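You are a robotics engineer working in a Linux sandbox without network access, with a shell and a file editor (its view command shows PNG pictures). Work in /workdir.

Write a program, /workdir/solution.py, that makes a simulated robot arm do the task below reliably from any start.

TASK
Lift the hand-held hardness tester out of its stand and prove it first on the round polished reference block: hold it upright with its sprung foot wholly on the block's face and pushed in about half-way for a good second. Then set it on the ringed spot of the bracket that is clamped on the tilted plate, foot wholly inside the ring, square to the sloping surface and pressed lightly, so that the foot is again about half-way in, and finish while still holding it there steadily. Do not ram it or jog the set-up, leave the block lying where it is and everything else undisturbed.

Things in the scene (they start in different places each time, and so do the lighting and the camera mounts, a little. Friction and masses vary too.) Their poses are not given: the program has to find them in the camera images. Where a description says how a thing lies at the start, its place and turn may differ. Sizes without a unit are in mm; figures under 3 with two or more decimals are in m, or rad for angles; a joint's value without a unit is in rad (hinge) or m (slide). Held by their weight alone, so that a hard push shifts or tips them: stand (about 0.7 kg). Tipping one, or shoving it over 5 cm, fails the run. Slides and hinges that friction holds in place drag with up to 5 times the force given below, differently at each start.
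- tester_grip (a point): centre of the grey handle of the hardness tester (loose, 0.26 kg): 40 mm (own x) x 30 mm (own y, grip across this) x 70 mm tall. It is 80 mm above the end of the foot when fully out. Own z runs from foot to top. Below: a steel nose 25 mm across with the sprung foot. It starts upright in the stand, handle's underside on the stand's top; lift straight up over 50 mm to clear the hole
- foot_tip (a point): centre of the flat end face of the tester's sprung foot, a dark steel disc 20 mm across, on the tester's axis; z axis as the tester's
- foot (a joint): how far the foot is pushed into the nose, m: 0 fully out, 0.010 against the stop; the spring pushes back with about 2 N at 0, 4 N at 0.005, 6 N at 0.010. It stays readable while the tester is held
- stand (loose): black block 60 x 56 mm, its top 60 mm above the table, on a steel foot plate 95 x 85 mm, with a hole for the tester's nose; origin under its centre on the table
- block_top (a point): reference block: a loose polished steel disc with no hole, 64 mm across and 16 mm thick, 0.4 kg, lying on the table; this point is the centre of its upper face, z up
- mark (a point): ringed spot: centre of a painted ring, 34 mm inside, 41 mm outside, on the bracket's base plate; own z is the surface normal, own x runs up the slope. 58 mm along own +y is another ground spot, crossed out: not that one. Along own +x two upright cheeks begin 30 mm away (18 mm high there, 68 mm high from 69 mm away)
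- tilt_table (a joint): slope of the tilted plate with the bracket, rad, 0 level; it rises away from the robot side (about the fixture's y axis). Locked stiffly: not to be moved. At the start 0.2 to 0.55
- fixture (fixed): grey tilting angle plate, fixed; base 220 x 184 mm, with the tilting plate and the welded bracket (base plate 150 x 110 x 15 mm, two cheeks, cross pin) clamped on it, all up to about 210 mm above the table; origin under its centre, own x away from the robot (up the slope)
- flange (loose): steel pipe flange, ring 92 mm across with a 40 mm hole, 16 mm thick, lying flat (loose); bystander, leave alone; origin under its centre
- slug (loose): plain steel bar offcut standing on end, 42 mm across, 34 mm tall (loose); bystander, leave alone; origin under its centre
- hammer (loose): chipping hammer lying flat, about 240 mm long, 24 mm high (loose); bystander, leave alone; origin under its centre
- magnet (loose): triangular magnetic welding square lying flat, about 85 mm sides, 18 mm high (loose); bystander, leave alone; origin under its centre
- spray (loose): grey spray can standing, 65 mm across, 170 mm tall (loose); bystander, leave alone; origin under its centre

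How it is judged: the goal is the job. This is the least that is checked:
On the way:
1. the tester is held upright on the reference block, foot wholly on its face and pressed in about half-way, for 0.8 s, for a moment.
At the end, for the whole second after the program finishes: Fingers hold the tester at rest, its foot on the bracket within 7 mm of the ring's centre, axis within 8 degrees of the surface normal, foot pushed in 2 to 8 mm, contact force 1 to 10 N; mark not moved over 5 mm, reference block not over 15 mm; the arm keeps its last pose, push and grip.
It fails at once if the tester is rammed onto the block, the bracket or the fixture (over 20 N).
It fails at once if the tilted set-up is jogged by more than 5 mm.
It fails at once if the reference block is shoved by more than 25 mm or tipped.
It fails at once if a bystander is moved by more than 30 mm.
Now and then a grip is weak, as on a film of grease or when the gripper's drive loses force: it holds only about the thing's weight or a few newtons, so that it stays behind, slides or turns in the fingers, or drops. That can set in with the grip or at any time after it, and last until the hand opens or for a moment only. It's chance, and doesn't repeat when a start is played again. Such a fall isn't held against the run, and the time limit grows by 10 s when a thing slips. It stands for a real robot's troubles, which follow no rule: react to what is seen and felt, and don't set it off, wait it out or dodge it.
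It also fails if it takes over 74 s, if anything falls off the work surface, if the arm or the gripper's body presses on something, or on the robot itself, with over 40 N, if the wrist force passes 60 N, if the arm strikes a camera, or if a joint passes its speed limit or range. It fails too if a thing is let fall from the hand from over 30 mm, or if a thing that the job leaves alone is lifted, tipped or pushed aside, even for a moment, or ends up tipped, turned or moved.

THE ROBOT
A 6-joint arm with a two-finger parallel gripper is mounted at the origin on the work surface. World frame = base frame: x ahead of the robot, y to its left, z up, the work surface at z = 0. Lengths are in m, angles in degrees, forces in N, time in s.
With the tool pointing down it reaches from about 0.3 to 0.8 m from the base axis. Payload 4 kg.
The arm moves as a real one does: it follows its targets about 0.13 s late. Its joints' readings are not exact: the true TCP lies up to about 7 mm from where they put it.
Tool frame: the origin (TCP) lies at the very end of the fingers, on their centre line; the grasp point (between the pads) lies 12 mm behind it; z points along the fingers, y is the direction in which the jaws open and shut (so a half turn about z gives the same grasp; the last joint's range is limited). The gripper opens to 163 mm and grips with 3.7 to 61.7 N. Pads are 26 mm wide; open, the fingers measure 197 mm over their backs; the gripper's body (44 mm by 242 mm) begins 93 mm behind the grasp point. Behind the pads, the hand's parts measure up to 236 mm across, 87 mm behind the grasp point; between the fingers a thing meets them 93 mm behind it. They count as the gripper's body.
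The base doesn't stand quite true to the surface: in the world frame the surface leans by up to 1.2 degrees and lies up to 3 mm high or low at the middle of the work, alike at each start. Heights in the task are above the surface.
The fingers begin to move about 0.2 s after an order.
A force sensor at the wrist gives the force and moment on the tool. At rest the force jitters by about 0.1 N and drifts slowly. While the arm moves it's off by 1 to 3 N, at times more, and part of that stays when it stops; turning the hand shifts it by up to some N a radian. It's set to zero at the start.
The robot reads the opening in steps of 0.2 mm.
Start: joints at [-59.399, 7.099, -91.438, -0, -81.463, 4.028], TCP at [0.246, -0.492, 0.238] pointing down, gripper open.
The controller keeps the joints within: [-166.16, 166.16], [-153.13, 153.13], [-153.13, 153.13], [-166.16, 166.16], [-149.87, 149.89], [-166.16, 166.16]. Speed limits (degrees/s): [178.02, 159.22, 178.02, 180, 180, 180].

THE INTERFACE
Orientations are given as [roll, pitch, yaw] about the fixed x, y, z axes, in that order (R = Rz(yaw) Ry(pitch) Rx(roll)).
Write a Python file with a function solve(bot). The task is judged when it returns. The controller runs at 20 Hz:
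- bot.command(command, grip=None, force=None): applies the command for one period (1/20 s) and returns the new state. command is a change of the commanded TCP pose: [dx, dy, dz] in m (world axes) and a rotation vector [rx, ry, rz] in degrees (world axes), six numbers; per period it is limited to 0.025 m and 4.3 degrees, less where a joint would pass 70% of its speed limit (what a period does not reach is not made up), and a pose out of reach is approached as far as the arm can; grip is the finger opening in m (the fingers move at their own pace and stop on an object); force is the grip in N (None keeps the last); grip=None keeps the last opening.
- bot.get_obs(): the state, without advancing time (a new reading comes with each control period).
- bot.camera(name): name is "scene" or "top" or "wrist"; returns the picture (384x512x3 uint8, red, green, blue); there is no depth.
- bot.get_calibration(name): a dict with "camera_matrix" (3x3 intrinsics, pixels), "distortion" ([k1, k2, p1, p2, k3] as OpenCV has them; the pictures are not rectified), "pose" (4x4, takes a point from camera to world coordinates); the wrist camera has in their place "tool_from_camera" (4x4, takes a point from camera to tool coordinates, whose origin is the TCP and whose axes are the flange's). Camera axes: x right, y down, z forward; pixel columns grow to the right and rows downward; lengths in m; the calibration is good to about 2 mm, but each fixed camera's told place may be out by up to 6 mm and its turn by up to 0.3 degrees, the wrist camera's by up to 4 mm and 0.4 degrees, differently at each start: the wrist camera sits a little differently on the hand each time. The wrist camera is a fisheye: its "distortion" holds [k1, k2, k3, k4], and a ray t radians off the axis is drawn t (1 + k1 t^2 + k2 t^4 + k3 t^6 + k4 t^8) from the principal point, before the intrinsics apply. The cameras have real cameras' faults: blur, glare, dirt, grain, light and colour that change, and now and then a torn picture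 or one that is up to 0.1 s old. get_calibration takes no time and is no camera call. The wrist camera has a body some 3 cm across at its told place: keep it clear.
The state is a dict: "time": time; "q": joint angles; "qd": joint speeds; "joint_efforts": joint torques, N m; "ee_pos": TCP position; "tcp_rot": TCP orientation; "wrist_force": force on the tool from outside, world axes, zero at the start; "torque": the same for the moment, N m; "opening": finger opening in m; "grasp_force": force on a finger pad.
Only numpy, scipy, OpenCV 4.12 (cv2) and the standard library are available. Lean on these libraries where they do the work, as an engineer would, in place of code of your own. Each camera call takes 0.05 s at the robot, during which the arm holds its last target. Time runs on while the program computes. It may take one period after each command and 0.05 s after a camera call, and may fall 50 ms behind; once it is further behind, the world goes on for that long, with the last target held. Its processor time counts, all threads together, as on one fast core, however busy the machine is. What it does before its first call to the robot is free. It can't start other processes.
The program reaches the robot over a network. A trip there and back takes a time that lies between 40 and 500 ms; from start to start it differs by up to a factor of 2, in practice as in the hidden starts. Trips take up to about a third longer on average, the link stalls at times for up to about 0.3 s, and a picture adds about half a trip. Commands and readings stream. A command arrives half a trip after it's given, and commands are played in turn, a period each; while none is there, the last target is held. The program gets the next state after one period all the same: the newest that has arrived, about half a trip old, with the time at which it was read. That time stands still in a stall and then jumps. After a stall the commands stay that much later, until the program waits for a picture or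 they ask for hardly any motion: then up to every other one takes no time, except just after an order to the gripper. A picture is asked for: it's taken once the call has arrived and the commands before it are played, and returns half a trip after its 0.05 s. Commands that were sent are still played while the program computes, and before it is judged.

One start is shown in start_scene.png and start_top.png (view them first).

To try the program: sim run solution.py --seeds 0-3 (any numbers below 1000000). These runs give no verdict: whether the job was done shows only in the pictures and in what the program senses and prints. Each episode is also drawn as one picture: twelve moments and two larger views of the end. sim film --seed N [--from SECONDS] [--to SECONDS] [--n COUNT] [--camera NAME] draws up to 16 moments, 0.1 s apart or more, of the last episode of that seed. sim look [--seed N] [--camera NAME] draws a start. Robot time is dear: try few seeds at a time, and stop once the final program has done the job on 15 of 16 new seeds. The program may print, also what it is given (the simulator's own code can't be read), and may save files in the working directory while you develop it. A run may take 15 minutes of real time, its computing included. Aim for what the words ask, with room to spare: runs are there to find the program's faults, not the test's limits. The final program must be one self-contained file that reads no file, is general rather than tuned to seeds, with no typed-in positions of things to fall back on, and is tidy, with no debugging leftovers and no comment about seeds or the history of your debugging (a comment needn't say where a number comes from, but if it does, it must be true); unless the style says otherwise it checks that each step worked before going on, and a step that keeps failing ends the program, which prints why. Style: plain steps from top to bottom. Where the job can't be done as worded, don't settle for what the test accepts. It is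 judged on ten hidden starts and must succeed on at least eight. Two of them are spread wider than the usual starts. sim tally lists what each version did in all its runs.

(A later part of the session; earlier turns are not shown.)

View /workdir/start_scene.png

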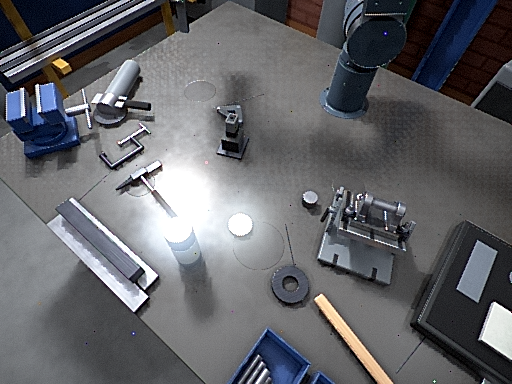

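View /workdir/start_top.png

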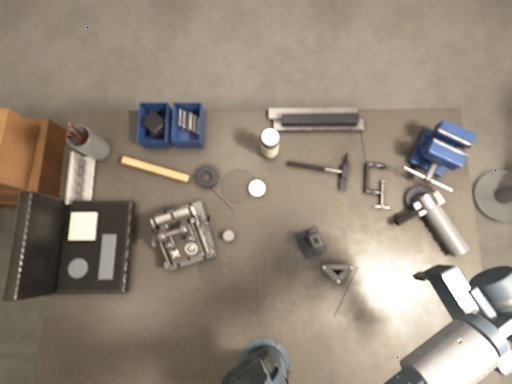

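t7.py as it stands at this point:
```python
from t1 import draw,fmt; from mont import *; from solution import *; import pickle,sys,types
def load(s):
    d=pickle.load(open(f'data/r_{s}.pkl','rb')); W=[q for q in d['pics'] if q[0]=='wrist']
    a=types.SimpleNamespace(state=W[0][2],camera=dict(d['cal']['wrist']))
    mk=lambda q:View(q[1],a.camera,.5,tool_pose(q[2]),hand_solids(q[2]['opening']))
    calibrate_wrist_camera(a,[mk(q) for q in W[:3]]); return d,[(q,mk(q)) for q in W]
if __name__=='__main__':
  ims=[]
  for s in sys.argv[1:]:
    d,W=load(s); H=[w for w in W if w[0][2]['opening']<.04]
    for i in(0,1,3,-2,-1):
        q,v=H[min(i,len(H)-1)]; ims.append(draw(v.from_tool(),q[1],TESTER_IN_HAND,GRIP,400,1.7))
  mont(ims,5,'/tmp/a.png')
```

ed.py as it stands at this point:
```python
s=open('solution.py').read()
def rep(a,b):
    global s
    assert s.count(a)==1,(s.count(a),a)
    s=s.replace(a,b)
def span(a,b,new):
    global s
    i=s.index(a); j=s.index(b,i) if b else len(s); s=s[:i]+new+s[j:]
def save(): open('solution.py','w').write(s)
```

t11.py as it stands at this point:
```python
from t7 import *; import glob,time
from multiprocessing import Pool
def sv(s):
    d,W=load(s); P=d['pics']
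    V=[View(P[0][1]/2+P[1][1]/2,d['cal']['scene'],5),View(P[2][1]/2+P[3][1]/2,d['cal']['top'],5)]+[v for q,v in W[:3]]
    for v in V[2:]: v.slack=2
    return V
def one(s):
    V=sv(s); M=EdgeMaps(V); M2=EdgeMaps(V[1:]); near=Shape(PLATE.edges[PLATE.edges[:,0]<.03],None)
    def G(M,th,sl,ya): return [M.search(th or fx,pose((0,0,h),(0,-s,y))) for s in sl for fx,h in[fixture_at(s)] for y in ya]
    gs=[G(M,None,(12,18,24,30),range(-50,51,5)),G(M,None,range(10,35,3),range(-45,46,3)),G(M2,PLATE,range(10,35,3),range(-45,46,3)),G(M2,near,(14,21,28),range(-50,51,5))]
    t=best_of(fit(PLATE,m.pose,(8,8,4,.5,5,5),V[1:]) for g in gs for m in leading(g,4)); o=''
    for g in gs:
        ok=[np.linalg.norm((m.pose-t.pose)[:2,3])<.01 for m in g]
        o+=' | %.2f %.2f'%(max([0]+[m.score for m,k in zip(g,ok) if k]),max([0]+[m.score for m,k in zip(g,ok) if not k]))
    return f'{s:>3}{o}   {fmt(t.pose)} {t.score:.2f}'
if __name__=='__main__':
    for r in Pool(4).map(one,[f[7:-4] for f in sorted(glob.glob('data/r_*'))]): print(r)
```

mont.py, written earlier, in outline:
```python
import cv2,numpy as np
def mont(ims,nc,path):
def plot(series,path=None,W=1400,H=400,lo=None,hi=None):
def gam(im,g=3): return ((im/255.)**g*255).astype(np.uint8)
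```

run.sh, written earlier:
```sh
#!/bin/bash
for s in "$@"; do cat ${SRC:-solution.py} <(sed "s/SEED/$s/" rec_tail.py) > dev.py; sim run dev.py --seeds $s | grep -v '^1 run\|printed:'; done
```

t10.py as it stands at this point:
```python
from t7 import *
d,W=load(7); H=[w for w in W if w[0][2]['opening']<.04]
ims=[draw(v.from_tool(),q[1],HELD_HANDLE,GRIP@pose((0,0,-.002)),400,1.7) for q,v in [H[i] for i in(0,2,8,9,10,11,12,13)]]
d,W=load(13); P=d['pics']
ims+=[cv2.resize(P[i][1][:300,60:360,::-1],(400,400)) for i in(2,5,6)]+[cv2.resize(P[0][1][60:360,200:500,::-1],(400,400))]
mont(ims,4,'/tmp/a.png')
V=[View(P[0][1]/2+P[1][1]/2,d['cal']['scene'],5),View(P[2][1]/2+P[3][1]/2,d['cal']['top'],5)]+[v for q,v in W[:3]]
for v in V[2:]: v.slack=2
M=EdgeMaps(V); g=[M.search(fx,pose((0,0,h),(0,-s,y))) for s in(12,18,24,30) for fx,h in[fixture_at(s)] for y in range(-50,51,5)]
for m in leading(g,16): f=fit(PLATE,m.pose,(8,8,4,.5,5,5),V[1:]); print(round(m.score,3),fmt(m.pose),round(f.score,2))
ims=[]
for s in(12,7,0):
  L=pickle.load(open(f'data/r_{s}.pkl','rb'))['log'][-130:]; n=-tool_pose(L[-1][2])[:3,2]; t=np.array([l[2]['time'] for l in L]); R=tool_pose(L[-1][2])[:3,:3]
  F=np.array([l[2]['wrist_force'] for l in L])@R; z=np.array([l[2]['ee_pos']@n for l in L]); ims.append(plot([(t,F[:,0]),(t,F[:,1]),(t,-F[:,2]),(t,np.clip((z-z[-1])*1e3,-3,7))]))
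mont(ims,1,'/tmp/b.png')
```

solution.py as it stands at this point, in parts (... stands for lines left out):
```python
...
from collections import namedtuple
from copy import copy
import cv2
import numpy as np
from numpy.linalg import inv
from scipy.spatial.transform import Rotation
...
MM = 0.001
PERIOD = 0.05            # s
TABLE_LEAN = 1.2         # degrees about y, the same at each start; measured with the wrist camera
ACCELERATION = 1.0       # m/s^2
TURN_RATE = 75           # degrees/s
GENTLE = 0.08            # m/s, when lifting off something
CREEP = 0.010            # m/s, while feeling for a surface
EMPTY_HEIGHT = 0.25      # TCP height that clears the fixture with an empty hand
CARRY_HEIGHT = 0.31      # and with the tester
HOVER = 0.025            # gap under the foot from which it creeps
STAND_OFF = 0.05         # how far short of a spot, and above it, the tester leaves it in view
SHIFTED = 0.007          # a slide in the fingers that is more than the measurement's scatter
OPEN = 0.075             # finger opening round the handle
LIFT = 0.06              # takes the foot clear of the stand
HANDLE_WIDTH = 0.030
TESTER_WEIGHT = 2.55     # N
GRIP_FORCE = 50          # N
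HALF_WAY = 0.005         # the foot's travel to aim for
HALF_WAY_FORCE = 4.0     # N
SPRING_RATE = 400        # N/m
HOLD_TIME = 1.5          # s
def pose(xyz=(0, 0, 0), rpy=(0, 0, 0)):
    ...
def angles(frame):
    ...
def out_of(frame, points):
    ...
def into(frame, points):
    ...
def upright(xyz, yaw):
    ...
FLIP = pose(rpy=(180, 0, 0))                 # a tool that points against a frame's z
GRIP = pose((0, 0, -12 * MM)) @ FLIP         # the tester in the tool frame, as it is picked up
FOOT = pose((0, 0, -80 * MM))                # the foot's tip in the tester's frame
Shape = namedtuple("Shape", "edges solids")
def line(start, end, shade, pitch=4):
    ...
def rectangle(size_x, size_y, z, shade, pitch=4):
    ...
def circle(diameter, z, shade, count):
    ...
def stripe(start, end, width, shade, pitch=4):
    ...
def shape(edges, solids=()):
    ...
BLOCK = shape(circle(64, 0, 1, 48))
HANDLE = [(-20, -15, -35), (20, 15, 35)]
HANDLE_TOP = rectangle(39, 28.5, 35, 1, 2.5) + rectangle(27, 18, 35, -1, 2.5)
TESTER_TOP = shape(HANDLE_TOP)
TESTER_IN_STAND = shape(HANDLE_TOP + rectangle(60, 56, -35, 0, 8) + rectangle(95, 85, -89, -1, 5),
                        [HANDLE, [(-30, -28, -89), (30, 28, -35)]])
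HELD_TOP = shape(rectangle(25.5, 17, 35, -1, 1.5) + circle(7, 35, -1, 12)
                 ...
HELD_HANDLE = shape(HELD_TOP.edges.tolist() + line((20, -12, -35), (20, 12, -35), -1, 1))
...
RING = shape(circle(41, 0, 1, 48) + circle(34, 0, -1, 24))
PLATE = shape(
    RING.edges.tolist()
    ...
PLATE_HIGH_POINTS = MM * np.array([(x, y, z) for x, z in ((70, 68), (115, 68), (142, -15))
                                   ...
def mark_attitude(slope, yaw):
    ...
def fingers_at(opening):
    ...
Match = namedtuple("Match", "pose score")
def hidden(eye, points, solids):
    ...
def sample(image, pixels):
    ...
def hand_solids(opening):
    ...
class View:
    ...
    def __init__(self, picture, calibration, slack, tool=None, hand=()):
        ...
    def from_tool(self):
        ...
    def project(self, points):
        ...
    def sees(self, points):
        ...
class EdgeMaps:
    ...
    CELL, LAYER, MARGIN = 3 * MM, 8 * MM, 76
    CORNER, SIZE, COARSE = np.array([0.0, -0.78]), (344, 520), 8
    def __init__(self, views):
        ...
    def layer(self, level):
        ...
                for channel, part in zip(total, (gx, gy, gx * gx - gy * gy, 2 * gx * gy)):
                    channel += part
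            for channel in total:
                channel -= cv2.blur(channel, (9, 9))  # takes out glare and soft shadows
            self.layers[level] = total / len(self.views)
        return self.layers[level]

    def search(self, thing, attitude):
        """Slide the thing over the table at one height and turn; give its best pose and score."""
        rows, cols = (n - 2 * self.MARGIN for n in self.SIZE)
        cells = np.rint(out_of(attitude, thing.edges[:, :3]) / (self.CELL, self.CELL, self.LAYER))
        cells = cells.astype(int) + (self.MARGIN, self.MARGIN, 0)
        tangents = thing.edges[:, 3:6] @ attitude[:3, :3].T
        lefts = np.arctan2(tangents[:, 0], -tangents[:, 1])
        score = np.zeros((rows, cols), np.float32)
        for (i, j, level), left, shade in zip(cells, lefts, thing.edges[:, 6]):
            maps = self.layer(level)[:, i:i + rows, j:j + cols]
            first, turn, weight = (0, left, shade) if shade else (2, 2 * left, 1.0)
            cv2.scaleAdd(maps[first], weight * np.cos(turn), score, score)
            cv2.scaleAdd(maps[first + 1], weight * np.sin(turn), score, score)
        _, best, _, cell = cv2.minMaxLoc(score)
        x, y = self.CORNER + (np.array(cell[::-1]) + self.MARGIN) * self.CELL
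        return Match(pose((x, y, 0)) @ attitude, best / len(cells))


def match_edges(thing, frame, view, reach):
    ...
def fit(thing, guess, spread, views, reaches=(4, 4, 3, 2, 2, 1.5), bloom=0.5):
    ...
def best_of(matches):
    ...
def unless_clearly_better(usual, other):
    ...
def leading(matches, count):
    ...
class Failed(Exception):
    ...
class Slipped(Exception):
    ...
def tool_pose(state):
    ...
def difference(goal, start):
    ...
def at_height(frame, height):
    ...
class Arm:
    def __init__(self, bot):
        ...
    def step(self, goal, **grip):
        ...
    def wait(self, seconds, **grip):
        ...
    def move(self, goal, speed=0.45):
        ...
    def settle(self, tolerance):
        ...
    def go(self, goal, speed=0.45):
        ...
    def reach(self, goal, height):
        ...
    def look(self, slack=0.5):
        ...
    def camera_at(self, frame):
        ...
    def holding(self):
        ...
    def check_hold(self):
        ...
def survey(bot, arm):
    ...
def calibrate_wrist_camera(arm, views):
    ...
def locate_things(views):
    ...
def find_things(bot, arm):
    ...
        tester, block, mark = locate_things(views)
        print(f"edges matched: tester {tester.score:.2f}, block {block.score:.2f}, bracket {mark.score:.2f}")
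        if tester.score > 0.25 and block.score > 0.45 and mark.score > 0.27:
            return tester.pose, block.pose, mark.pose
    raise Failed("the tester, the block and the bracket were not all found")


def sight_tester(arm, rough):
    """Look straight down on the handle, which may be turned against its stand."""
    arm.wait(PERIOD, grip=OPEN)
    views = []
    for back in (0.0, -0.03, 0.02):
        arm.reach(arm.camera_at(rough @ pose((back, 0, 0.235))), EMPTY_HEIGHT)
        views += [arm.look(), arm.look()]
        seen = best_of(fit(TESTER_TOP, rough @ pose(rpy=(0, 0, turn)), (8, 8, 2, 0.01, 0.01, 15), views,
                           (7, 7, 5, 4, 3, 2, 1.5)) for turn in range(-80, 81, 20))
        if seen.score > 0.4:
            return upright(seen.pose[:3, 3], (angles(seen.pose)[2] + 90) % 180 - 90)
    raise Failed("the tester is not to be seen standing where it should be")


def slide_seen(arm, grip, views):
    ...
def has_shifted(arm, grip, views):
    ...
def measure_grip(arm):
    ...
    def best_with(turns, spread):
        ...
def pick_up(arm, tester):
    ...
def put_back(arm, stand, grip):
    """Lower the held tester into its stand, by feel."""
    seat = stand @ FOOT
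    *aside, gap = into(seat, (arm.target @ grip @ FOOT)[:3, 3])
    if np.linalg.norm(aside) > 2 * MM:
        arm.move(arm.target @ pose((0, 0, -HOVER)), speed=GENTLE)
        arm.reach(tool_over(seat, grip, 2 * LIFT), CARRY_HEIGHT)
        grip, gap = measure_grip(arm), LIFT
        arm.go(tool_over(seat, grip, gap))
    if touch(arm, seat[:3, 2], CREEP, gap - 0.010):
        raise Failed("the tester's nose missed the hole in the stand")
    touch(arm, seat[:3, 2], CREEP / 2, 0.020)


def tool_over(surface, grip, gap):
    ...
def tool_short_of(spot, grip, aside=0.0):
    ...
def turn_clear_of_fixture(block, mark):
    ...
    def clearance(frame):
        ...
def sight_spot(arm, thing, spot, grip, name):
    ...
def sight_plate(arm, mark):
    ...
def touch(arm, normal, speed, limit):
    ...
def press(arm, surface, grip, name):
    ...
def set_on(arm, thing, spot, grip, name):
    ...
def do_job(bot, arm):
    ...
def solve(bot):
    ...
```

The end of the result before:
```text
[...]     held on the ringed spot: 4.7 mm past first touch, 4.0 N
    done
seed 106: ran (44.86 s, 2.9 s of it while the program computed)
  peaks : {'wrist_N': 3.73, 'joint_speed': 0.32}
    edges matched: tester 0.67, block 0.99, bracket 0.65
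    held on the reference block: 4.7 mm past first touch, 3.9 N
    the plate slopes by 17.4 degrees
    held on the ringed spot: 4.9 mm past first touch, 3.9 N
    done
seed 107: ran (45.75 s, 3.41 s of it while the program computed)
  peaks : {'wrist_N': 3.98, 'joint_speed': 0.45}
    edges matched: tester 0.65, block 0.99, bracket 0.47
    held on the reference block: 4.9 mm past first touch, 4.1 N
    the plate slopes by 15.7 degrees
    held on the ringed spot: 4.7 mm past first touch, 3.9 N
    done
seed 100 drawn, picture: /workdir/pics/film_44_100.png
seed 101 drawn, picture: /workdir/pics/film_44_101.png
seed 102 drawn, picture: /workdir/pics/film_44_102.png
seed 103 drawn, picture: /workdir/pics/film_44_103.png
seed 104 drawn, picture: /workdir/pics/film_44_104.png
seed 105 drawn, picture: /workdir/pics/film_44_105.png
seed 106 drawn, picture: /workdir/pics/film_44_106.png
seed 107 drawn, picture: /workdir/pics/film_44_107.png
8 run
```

```bash
cd /workdir; sim film --seed 104 --from 15 --to 42 --n 12 --camera wrist; cp dbg.py d2.py; cat >> d2.py <<'E'

def do_job(bot, arm):
    tester, block, mark = find_things(bot, arm)
    pick_up(arm, sight_tester(arm, tester))
E
SRC=d2.py ./run.sh 104; python3 -c "
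from t7 import *
d,W=load(104); H=[w for w in W if w[0][2]['opening']<.04]; V=[v.from_tool() for q,v in H[:2]]
R=[fit(HELD_TOP,GRIP@pose((0,0,z*MM)),(.2,.5,4,.01,.01,.01),V,(3,2,1.5)) for z in range(-40,25,8)]
for m in R: print(fmt(inv(GRIP)@m.pose),m.score)
mont([draw(V[0],H[0][0][1],HELD_HANDLE,g,600,1.7) for g in(GRIP,best_of(R).pose)],2,'/tmp/a.png')"
```

View /tmp/a.png

```text
picture: /workdir/pics/part_1_104.png
seed 104: ran (18.43 s, 2.29 s of it while the program computed)
  peaks (forces smoothed over 0.04 s; joint_speed as a share of its limit): {'wrist_N': 4.02, 'joint_speed': 0.34}
    edges matched: tester 0.72, block 0.99, bracket 0.67
      tester 0.62 [-0.0043 -0.0034  0.0009] [0. 1. 8.]
      slide 0.44 -41.5
      weight 2.9
    done
seed 104 drawn, picture: /workdir/pics/film_45_104.png
[  0.1   1.  -41.5] [-0.  0. -0.] 0.4372952514279992
[ -0.    0.4 -27.6] [-0.  0. -0.] 0.4146495519120585
[  0.    0.3 -27. ] [-0.  0. -0.] 0.4333397322867377
[ -0.   -0.  -11.2] [ 0. -0. -0.] 0.3449507442180002
[ 0.  -0.1 -9.8] [ 0.  0. -0.] 0.2972670638657552
[ 0.  -0.6 -5.6] [ 0.  0. -0.] 0.22232721718752468
[ 0.  -0.1  7. ] [ 0.  0. -0.] 0.09558010553261767
[ 0.   0.  13.9] [-0.  0. -0.] 0.08381039102235704
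[-0.  -0.1 23. ] [ 0. -0.  0.] 0.13976774183865465
```

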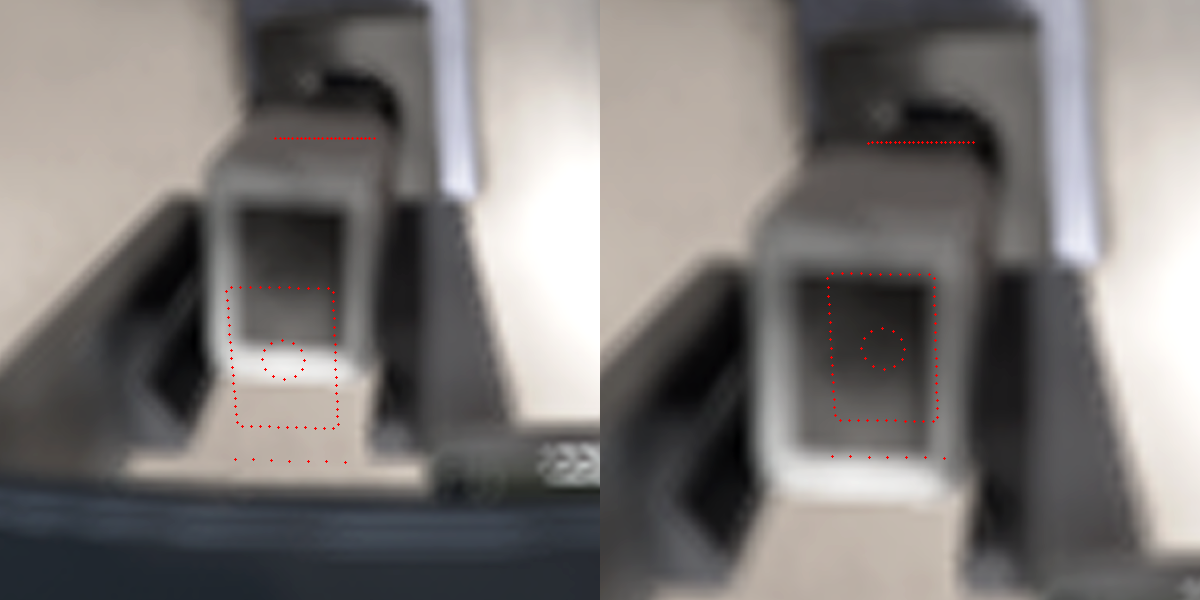

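```bash
cd /workdir; cp dbg.py solution.py; python3 - <<'E'
from ed import *
rep('''    def search(self, thing, attitude):
        """Slide the thing over the table at one height and turn; give its best pose and score."""''','''    def search(self, thing, attitude, near=None):
        """Slide the thing over the table, or round a point, at one height and turn; give the best match."""''')
rep('''        _, best, _, cell = cv2.minMaxLoc(score)''','''        mask = None
        if near is not None:
            i, j = (int(n) - self.MARGIN for n in (near[:2] - self.CORNER) / self.CELL)
            mask = cv2.circle(np.zeros(score.shape, np.uint8), (j, i), 9, 1, cv2.FILLED)
        _, best, _, cell = cv2.minMaxLoc(score, mask)''')
span("        seen = best_of(fit(TESTER_TOP",'        print("  tester"','''        seen = locate_handle(rough, views)
''')
rep("def sight_tester",'''def locate_handle(rough, views):
    maps = EdgeMaps(views)
    guesses = [maps.search(TESTER_TOP, upright((0, 0, rough[2, 3]), yaw), near=rough[:3, 3])
               for yaw in range(-90, 90, 10)]
    return best_of(fit(TESTER_TOP, guess.pose, (5, 5, 2, 0.01, 0.01, 10), views) for guess in guesses)


def sight_tester''')
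rep('''    touch(arm, seat[:3, 2], CREEP / 2, 0.020)
''','''    if not touch(arm, seat[:3, 2], CREEP / 2, 0.050):
        raise Failed("the tester did not come to rest in the stand")
''')
save()
E
cat > t17.py <<'E'
from t11 import *
def one(s):
    d,W=load(s); V=[v for q,v in W if .07<q[2]['opening']<.08][:2]
    if not V: return ''
    r=locate_things(sv(s))[0].pose; t=time.process_time(); m=locate_handle(r,V); t=time.process_time()-t; g=np.random.default_rng(0); e=[];y=[]
    for _ in range(8):
        k=locate_handle(pose(g.uniform(-1,1,3)*[.012,.012,.005])@r,V); e.append(np.linalg.norm((k.pose-m.pose)[:2,3])); y.append(abs((angles(k.pose)[2]-angles(m.pose)[2]+90)%180-90))
    return f'{s:>3} {m.score:.2f} {fmt(inv(r)@m.pose)} spread {max(e)*1e3:.1f}mm {max(y):.1f}deg {t:.2f}s'
if __name__=='__main__':
    for r in Pool(4).map(one,[f[7:-4] for f in sorted(glob.glob('data/r_*'))]): print(r)
E
OMP_NUM_THREADS=1 OPENBLAS_NUM_THREADS=1 python3 t17.py
```

```text

  1 0.95 [-0.2  2.2  0. ] [ 0. -0. -3.] spread 0.1mm 1.2deg 0.17s
 10 0.89 [ 0.9 -1.9  0. ] [-0.   0.   5.9] spread 0.1mm 0.7deg 0.17s
104 0.75 [ 5.6 -4.  -1.8] [-0.  -0.  -6.2] spread 0.4mm 1.1deg 0.17s

 12 0.94 [ 3.5 -0.8 -1. ] [-0.   0.   2.6] spread 0.1mm 0.3deg 0.16s
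 13 0.95 [ 1.5  1.2 -1.9] [-0.  -0.  -7.5] spread 0.1mm 1.1deg 0.18s
 14 0.92 [ 1.9 -4.8 -1.2] [-0. -0.  3.] spread 0.1mm 0.6deg 0.17s
 15 0.94 [ 2.8 -2.7 -2. ] [-0.  -0.  -3.5] spread 0.1mm 0.4deg 0.18s
 16 0.97 [ 1.   3.7 -2.1] [-0.  -0.  -0.3] spread 0.2mm 0.8deg 0.16s
 17 0.94 [ 6.  -6.4 -2.2] [-0.   0.   2.7] spread 0.1mm 1.4deg 0.18s
 18 0.96 [ 4.3 -5.8 -2.2] [-0.   0.   5.9] spread 0.2mm 1.2deg 0.16s
 19 0.90 [ 7.4 -3.7 -3. ] [-0.  -0.  -1.4] spread 0.1mm 0.5deg 0.16s

 20 0.91 [-2.  -5.7 -2.6] [-0.   0.   7.3] spread 0.1mm 1.4deg 0.15s
  3 0.97 [ 0.3 -0.6  1.1] [-0. -0.  1.] spread 0.1mm 0.4deg 0.18s
  4 0.95 [ 1.2  2.6 -1. ] [-0.  -0.  15.8] spread 0.1mm 0.3deg 0.18s
  5 0.98 [-1.2  1.  -0.7] [0.  0.  1.6] spread 0.1mm 0.5deg 0.19s
  6 0.61 [-2.9  7.4  0.9] [  0.    0.  -10.2] spread 0.2mm 2.0deg 0.19s
  7 0.95 [ 0.9  1.1 -0.6] [ 0.  -0.  -4.5] spread 0.0mm 1.0deg 0.19s
  8 0.98 [ 3.2 -2.6 -1.7] [-0.  -0.  -6.7] spread 0.1mm 0.5deg 0.21s
  9 0.96 [ 4.5  2.1 -2.6] [-0.  -0.   4.9] spread 0.1mm 0.3deg 0.20s
```

```bash
cd /workdir; cp solution.py dbg.py; sed -i '/#DBG/d' solution.py; g(){ sed 's/(forces.*limit)//' | grep -v 'printed:\|drawn'; }; sim run solution.py --seeds 104 | g; sim run solution.py --seeds 200-207 | g
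```

```text
seed 104: ran (44.15 s, 3.0 s of it while the program computed)
  peaks : {'wrist_N': 4.02, 'joint_speed': 0.39}
    edges matched: tester 0.72, block 0.99, bracket 0.67
    held on the reference block: 4.7 mm past first touch, 4.0 N
    the plate slopes by 25.2 degrees
    held on the ringed spot: 4.8 mm past first touch, 4.3 N
    done
1 run
seed 200: ran (43.27 s, 2.87 s of it while the program computed)
  peaks : {'wrist_N': 4.21, 'joint_speed': 0.32}
    edges matched: tester 0.62, block 0.98, bracket 0.67
    held on the reference block: 4.7 mm past first touch, 4.4 N
    the plate slopes by 18.7 degrees
    held on the ringed spot: 5.1 mm past first touch, 4.3 N
    done
seed 201: ran (46.06 s, 2.87 s of it while the program computed)
  peaks : {'wrist_N': 3.77, 'joint_speed': 0.57}
    edges matched: tester 0.58, block 0.99, bracket 0.70
    held on the reference block: 4.7 mm past first touch, 4.0 N
    the plate slopes by 14.7 degrees
    held on the ringed spot: 4.7 mm past first touch, 4.3 N
    done
seed 202: ran (43.18 s, 2.68 s of it while the program computed)
  peaks : {'wrist_N': 3.45, 'joint_speed': 0.52}
    edges matched: tester 0.54, block 0.88, bracket 0.63
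    held on the reference block: 4.8 mm past first touch, 4.0 N
    the plate slopes by 17.5 degrees
    held on the ringed spot: 4.7 mm past first touch, 4.0 N
    done
seed 203: ran (41.9 s, 2.48 s of it while the program computed)
  peaks : {'wrist_N': 3.86, 'joint_speed': 0.47}
    edges matched: tester 0.57, block 0.97, bracket 0.51
    held on the reference block: 4.8 mm past first touch, 4.4 N
    the plate slopes by 24.5 degrees
    held on the ringed spot: 4.8 mm past first touch, 4.0 N
    done
seed 204: ran (43.91 s, 3.02 s of it while the program computed)
  peaks : {'wrist_N': 4.28, 'joint_speed': 0.41}
    edges matched: tester 0.72, block 0.99, bracket 0.59
    held on the reference block: 4.7 mm past first touch, 4.1 N
    the plate slopes by 17.5 degrees
    held on the ringed spot: 4.7 mm past first touch, 3.8 N
    done
seed 205: ran (44.53 s, 3.05 s of it while the program computed)
  peaks : {'wrist_N': 3.82, 'joint_speed': 0.33}
    edges matched: tester 0.63, block 0.99, bracket 0.75
    held on the reference block: 4.7 mm past first touch, 4.3 N
    the plate slopes by 27.5 degrees
    held on the ringed spot: 4.7 mm past first touch, 4.4 N
    done
seed 206: ran (42.13 s, 3.02 s of it while the program computed)
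  peaks : {'wrist_N': 3.53, 'joint_speed': 0.4}
    edges matched: tester 0.45, block 0.98, bracket 0.60
    held on the reference block: 4.7 mm past first touch, 4.3 N
    the plate slopes by 23.7 degrees
    held on the ringed spot: 4.9 mm past first touch, 3.7 N
    done
seed 207: ran (48.04 s, 3.48 s of it while the program computed)
  peaks : {'wrist_N': 4.05, 'joint_speed': 0.38}
    edges matched: tester 0.52, block 0.95, bracket 0.64
    held on the reference block: 4.9 mm past first touch, 4.1 N
    the plate slopes by 24.3 degrees
    the tester has shifted in the fingers
    held on the ringed spot: 4.8 mm past first touch, 4.1 N
    done
8 run
```

```bash
cd /workdir; g(){ sed 's/(forces.*limit)//' | grep -v 'printed:\|drawn'; }; sim run solution.py --seeds 208-215 | g; python3 -c "
from mont import *; import glob
I=[cv2.imread(glob.glob(f'pics/film_*_{s}.png')[0]) for s in range(200,216)]
mont([cv2.resize(i[865:955,243:333],(450,450),interpolation=cv2.INTER_CUBIC) for i in I],4,'/tmp/a.png')
mont([i[775:1075,700:1100] for i in I],4,'/tmp/b.png')"
```

View /tmp/a.png

View /tmp/b.png

```text
seed 208: ran (45.24 s, 2.97 s of it while the program computed)
  peaks : {'wrist_N': 3.71, 'joint_speed': 0.44}
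    edges matched: tester 0.56, block 0.87, bracket 0.69
    held on the reference block: 4.7 mm past first touch, 4.1 N
    the plate slopes by 13.0 degrees
    held on the ringed spot: 4.7 mm past first touch, 4.1 N
    done
seed 209: ran (43.88 s, 3.0 s of it while the program computed)
  peaks : {'wrist_N': 4.69, 'joint_speed': 0.39}
    edges matched: tester 0.47, block 0.99, bracket 0.66
    held on the reference block: 4.7 mm past first touch, 4.0 N
    the plate slopes by 12.0 degrees
    held on the ringed spot: 4.8 mm past first touch, 4.3 N
    done
seed 210: ran (43.49 s, 2.86 s of it while the program computed)
  peaks : {'wrist_N': 4.13, 'joint_speed': 0.38}
    edges matched: tester 0.61, block 0.99, bracket 0.67
    held on the reference block: 4.7 mm past first touch, 3.9 N
    the plate slopes by 28.7 degrees
    held on the ringed spot: 4.8 mm past first touch, 3.6 N
    done
seed 211: ran (45.91 s, 3.12 s of it while the program computed)
  peaks : {'wrist_N': 4.08, 'joint_speed': 0.5}
    edges matched: tester 0.62, block 0.86, bracket 0.46
    held on the reference block: 4.7 mm past first touch, 3.9 N
    the plate slopes by 29.7 degrees
    held on the ringed spot: 4.8 mm past first touch, 3.9 N
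    done
seed 212: ran (44.85 s, 2.92 s of it while the program computed)
  peaks : {'wrist_N': 3.99, 'joint_speed': 0.35}
    edges matched: tester 0.58, block 0.99, bracket 0.62
    held on the reference block: 4.7 mm past first touch, 4.2 N
    the plate slopes by 24.2 degrees
    held on the ringed spot: 4.9 mm past first touch, 4.4 N
    done
seed 213: ran (42.48 s, 3.04 s of it while the program computed)
  peaks : {'wrist_N': 4.09, 'joint_speed': 0.28}
    edges matched: tester 0.73, block 0.99, bracket 0.68
    held on the reference block: 4.7 mm past first touch, 4.3 N
    the plate slopes by 15.4 degrees
    held on the ringed spot: 4.7 mm past first touch, 4.1 N
    done
seed 214: ran (45.21 s, 2.74 s of it while the program computed)
  peaks : {'wrist_N': 4.21, 'joint_speed': 0.52}
    edges matched: tester 0.59, block 0.96, bracket 0.49
    held on the reference block: 4.8 mm past first touch, 4.3 N
    the plate slopes by 15.5 degrees
    held on the ringed spot: 4.7 mm past first touch, 3.9 N
    done
seed 215: ran (51.65 s, 3.18 s of it while the program computed)
  peaks : {'wrist_N': 4.2, 'joint_speed': 0.42}
    edges matched: tester 0.61, block 0.98, bracket 0.67
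    gripping anew: the tester has left the fingers
    held on the reference block: 4.7 mm past first touch, 4.2 N
    the plate slopes by 9.8 degrees
    held on the ringed spot: 4.7 mm past first touch, 4.3 N
    done
8 run
```

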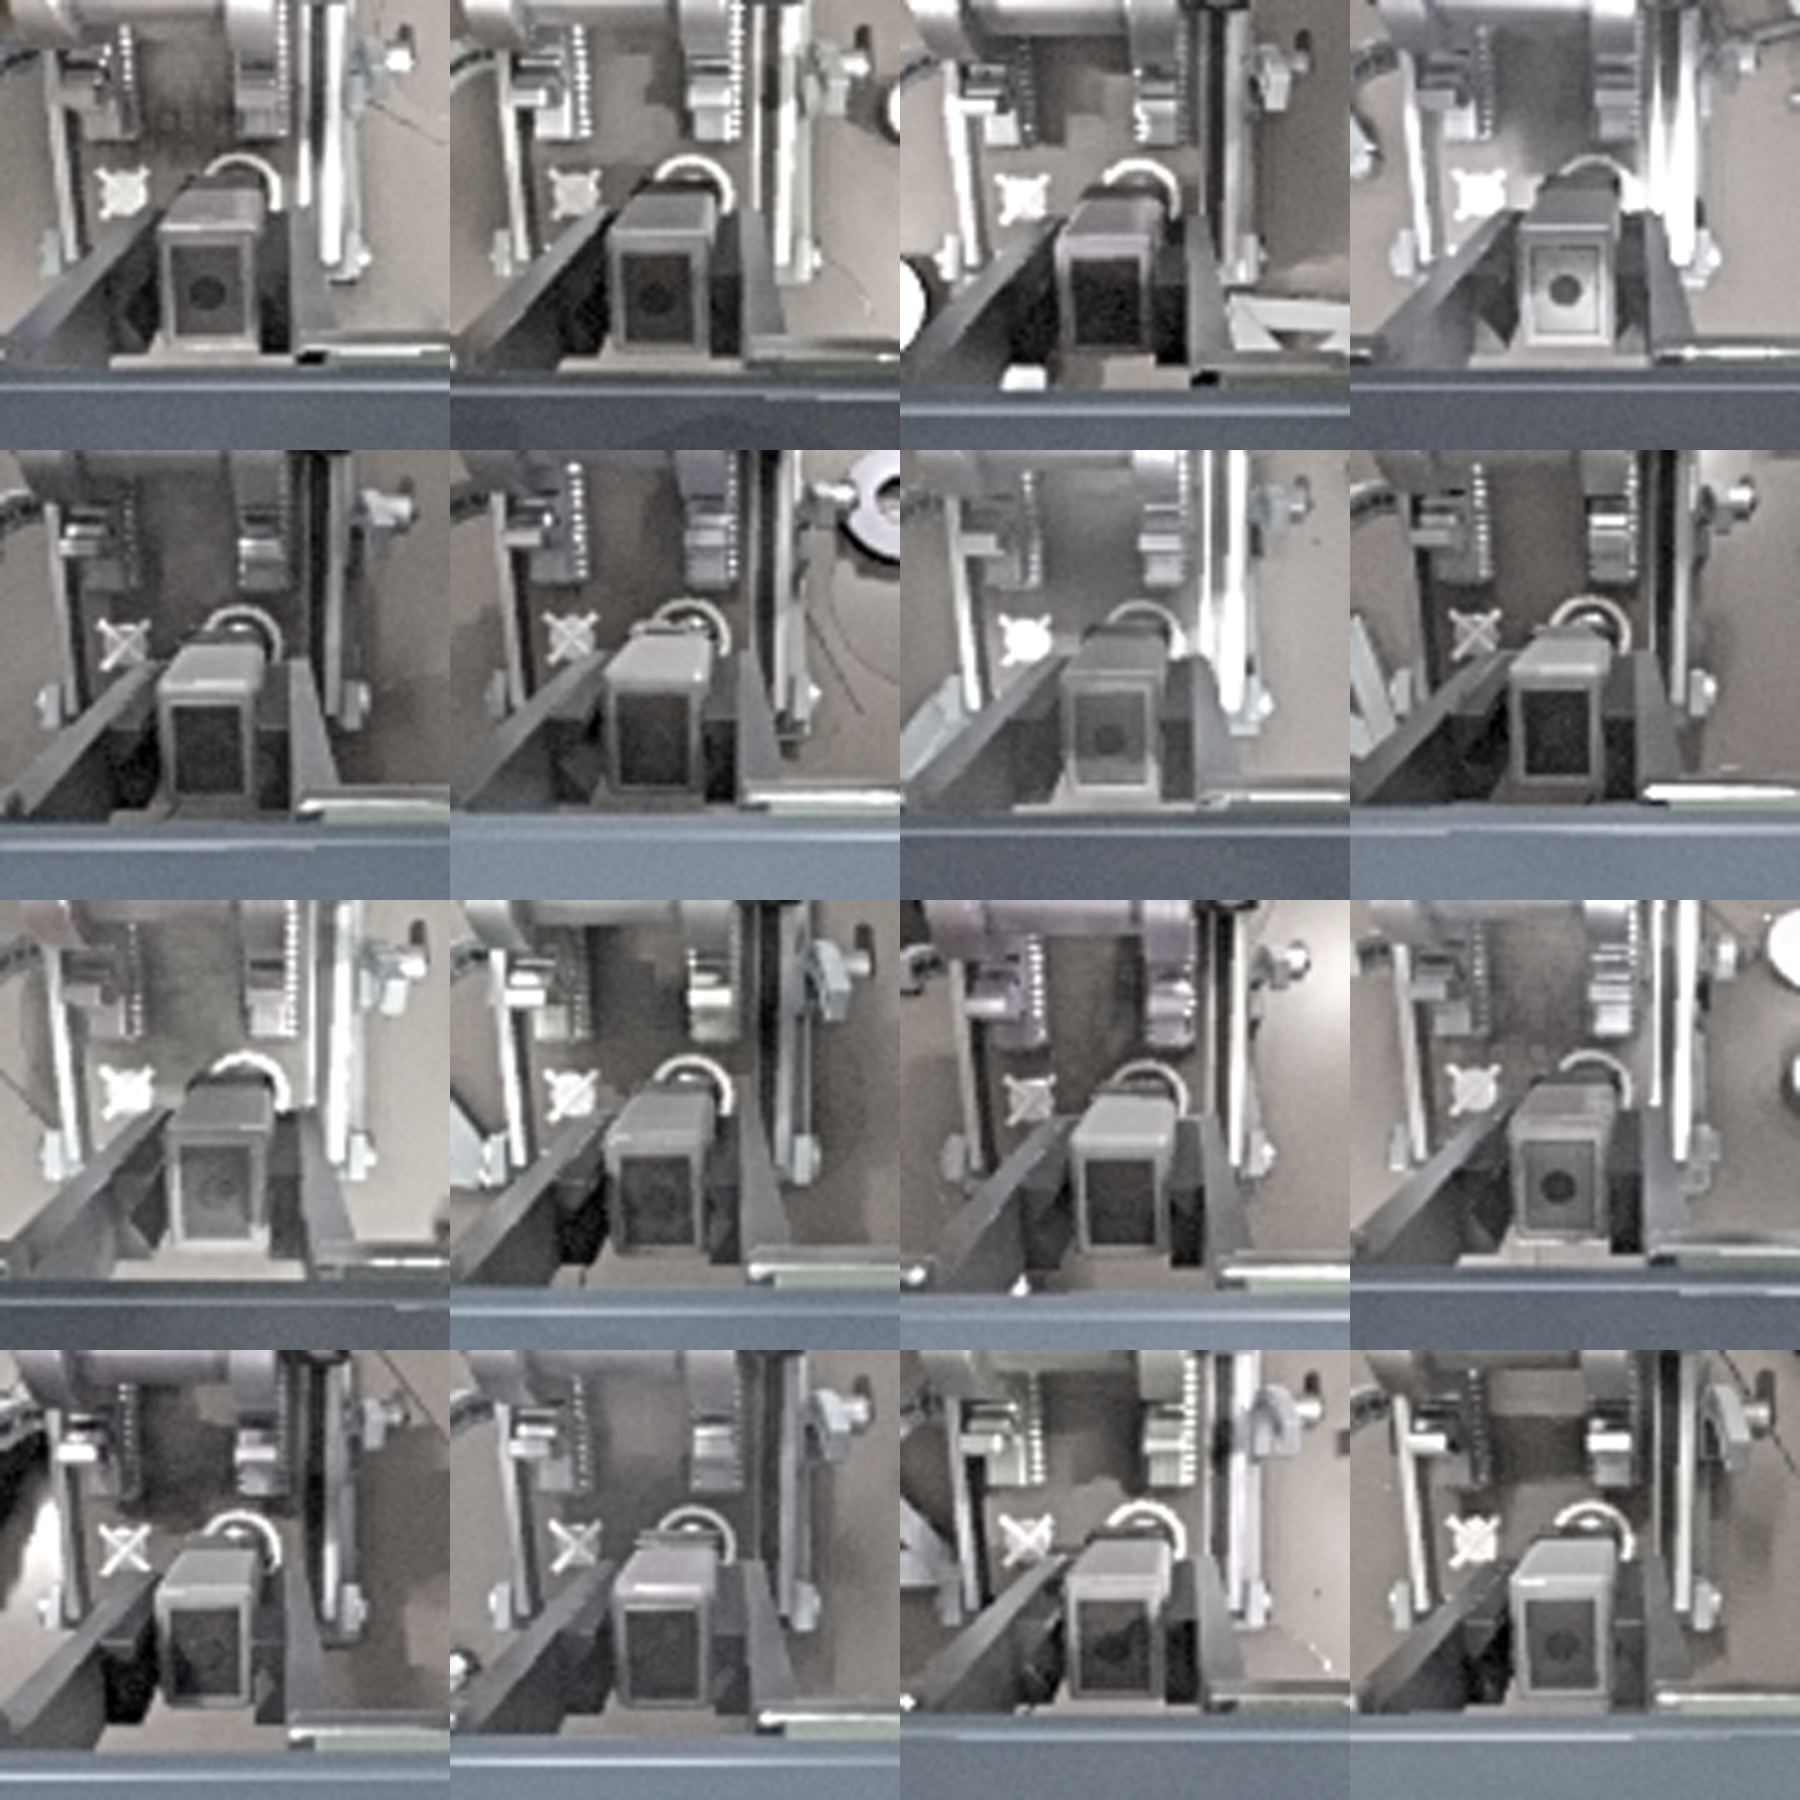

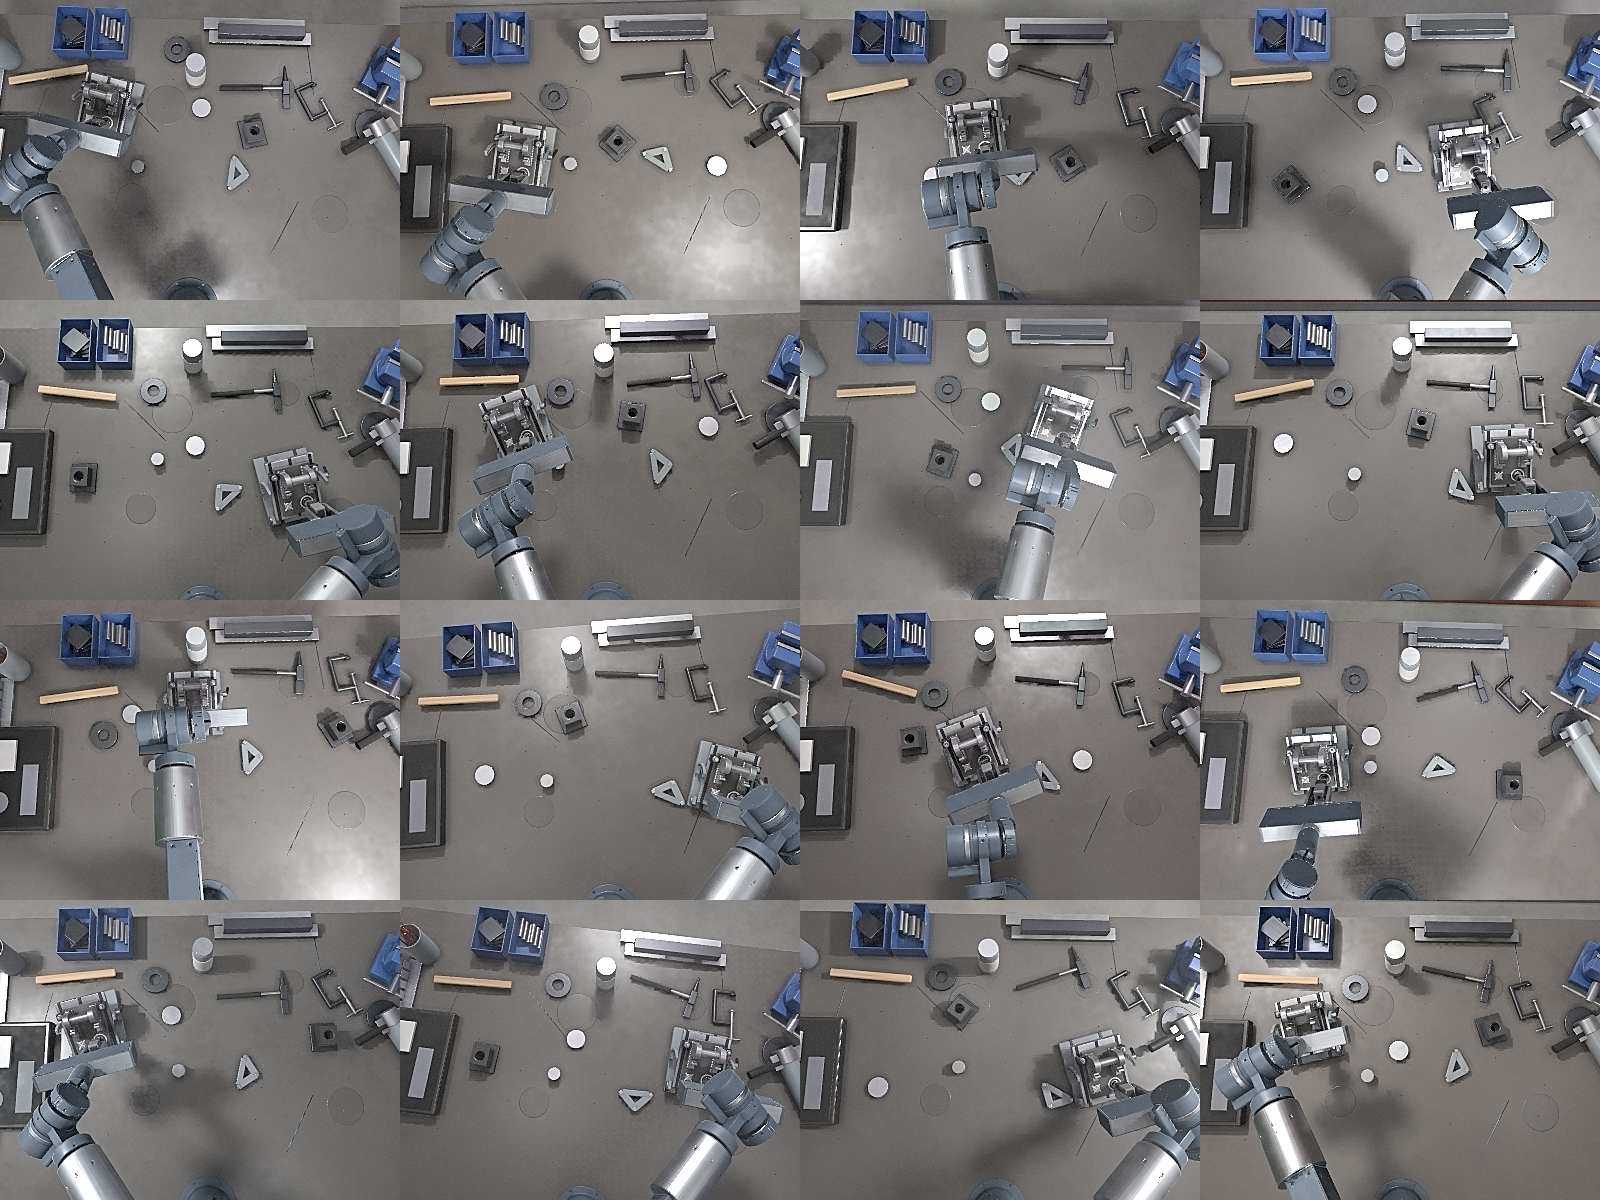

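```bash
cd /workdir; grep -n -i 'dbg\|seed\|pickle\|open(' solution.py; python3 -c "import solution; print('ok')"; wc -l solution.py; sim tally | tail -15
```

```text
ok
715 solution.py
versions 1-20: 27 runs
version 21, dev.py: 1 runs, on seeds 15; peak wrist force 4 N, highest fall 0 mm, largest shift of a thing to be left alone 0 mm
version 22, dev.py: 1 runs, on seeds 16; peak wrist force 4 N, highest fall 0 mm, largest shift of a thing to be left alone 2 mm
version 23, dev.py: 1 runs, on seeds 17; peak wrist force 4 N, highest fall 0 mm, largest shift of a thing to be left alone 0 mm
version 24, dev.py: 1 runs, on seeds 18; peak wrist force 5 N, highest fall 0 mm, largest shift of a thing to be left alone 0 mm
version 25, dev.py: 1 runs, on seeds 19; peak wrist force 10 N, highest fall 0 mm, largest shift of a thing to be left alone 0 mm
version 26, dev.py: 1 runs, on seeds 20; peak wrist force 6 N, highest fall 1 mm, largest shift of a thing to be left alone 0 mm
version 27, dev.py: 1 runs, on seeds 22; peak wrist force 5 N, highest fall 0 mm, largest shift of a thing to be left alone 0 mm
version 28, dev.py: 1 runs, on seeds 13; peak wrist force 4 N, highest fall 0 mm, largest shift of a thing to be left alone 0 mm
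version 29, dev.py: 1 runs, on seeds 23; peak wrist force 5 N, highest fall 0 mm, largest shift of a thing to be left alone 1 mm
version 30, solution.py: 8 runs, on seeds 100-107; peak wrist force 5 N, highest fall 16 mm, largest shift of a thing to be left alone 1 mm
version 31, dev.py: 1 runs, on seeds 104; peak wrist force 4 N, highest fall 0 mm, largest shift of a thing to be left alone 0 mm
version 32, solution.py as it stands: 17 runs, on seeds 104,200-215; peak wrist force 5 N, highest fall 0 mm, largest shift of a thing to be left alone 1 mm
```

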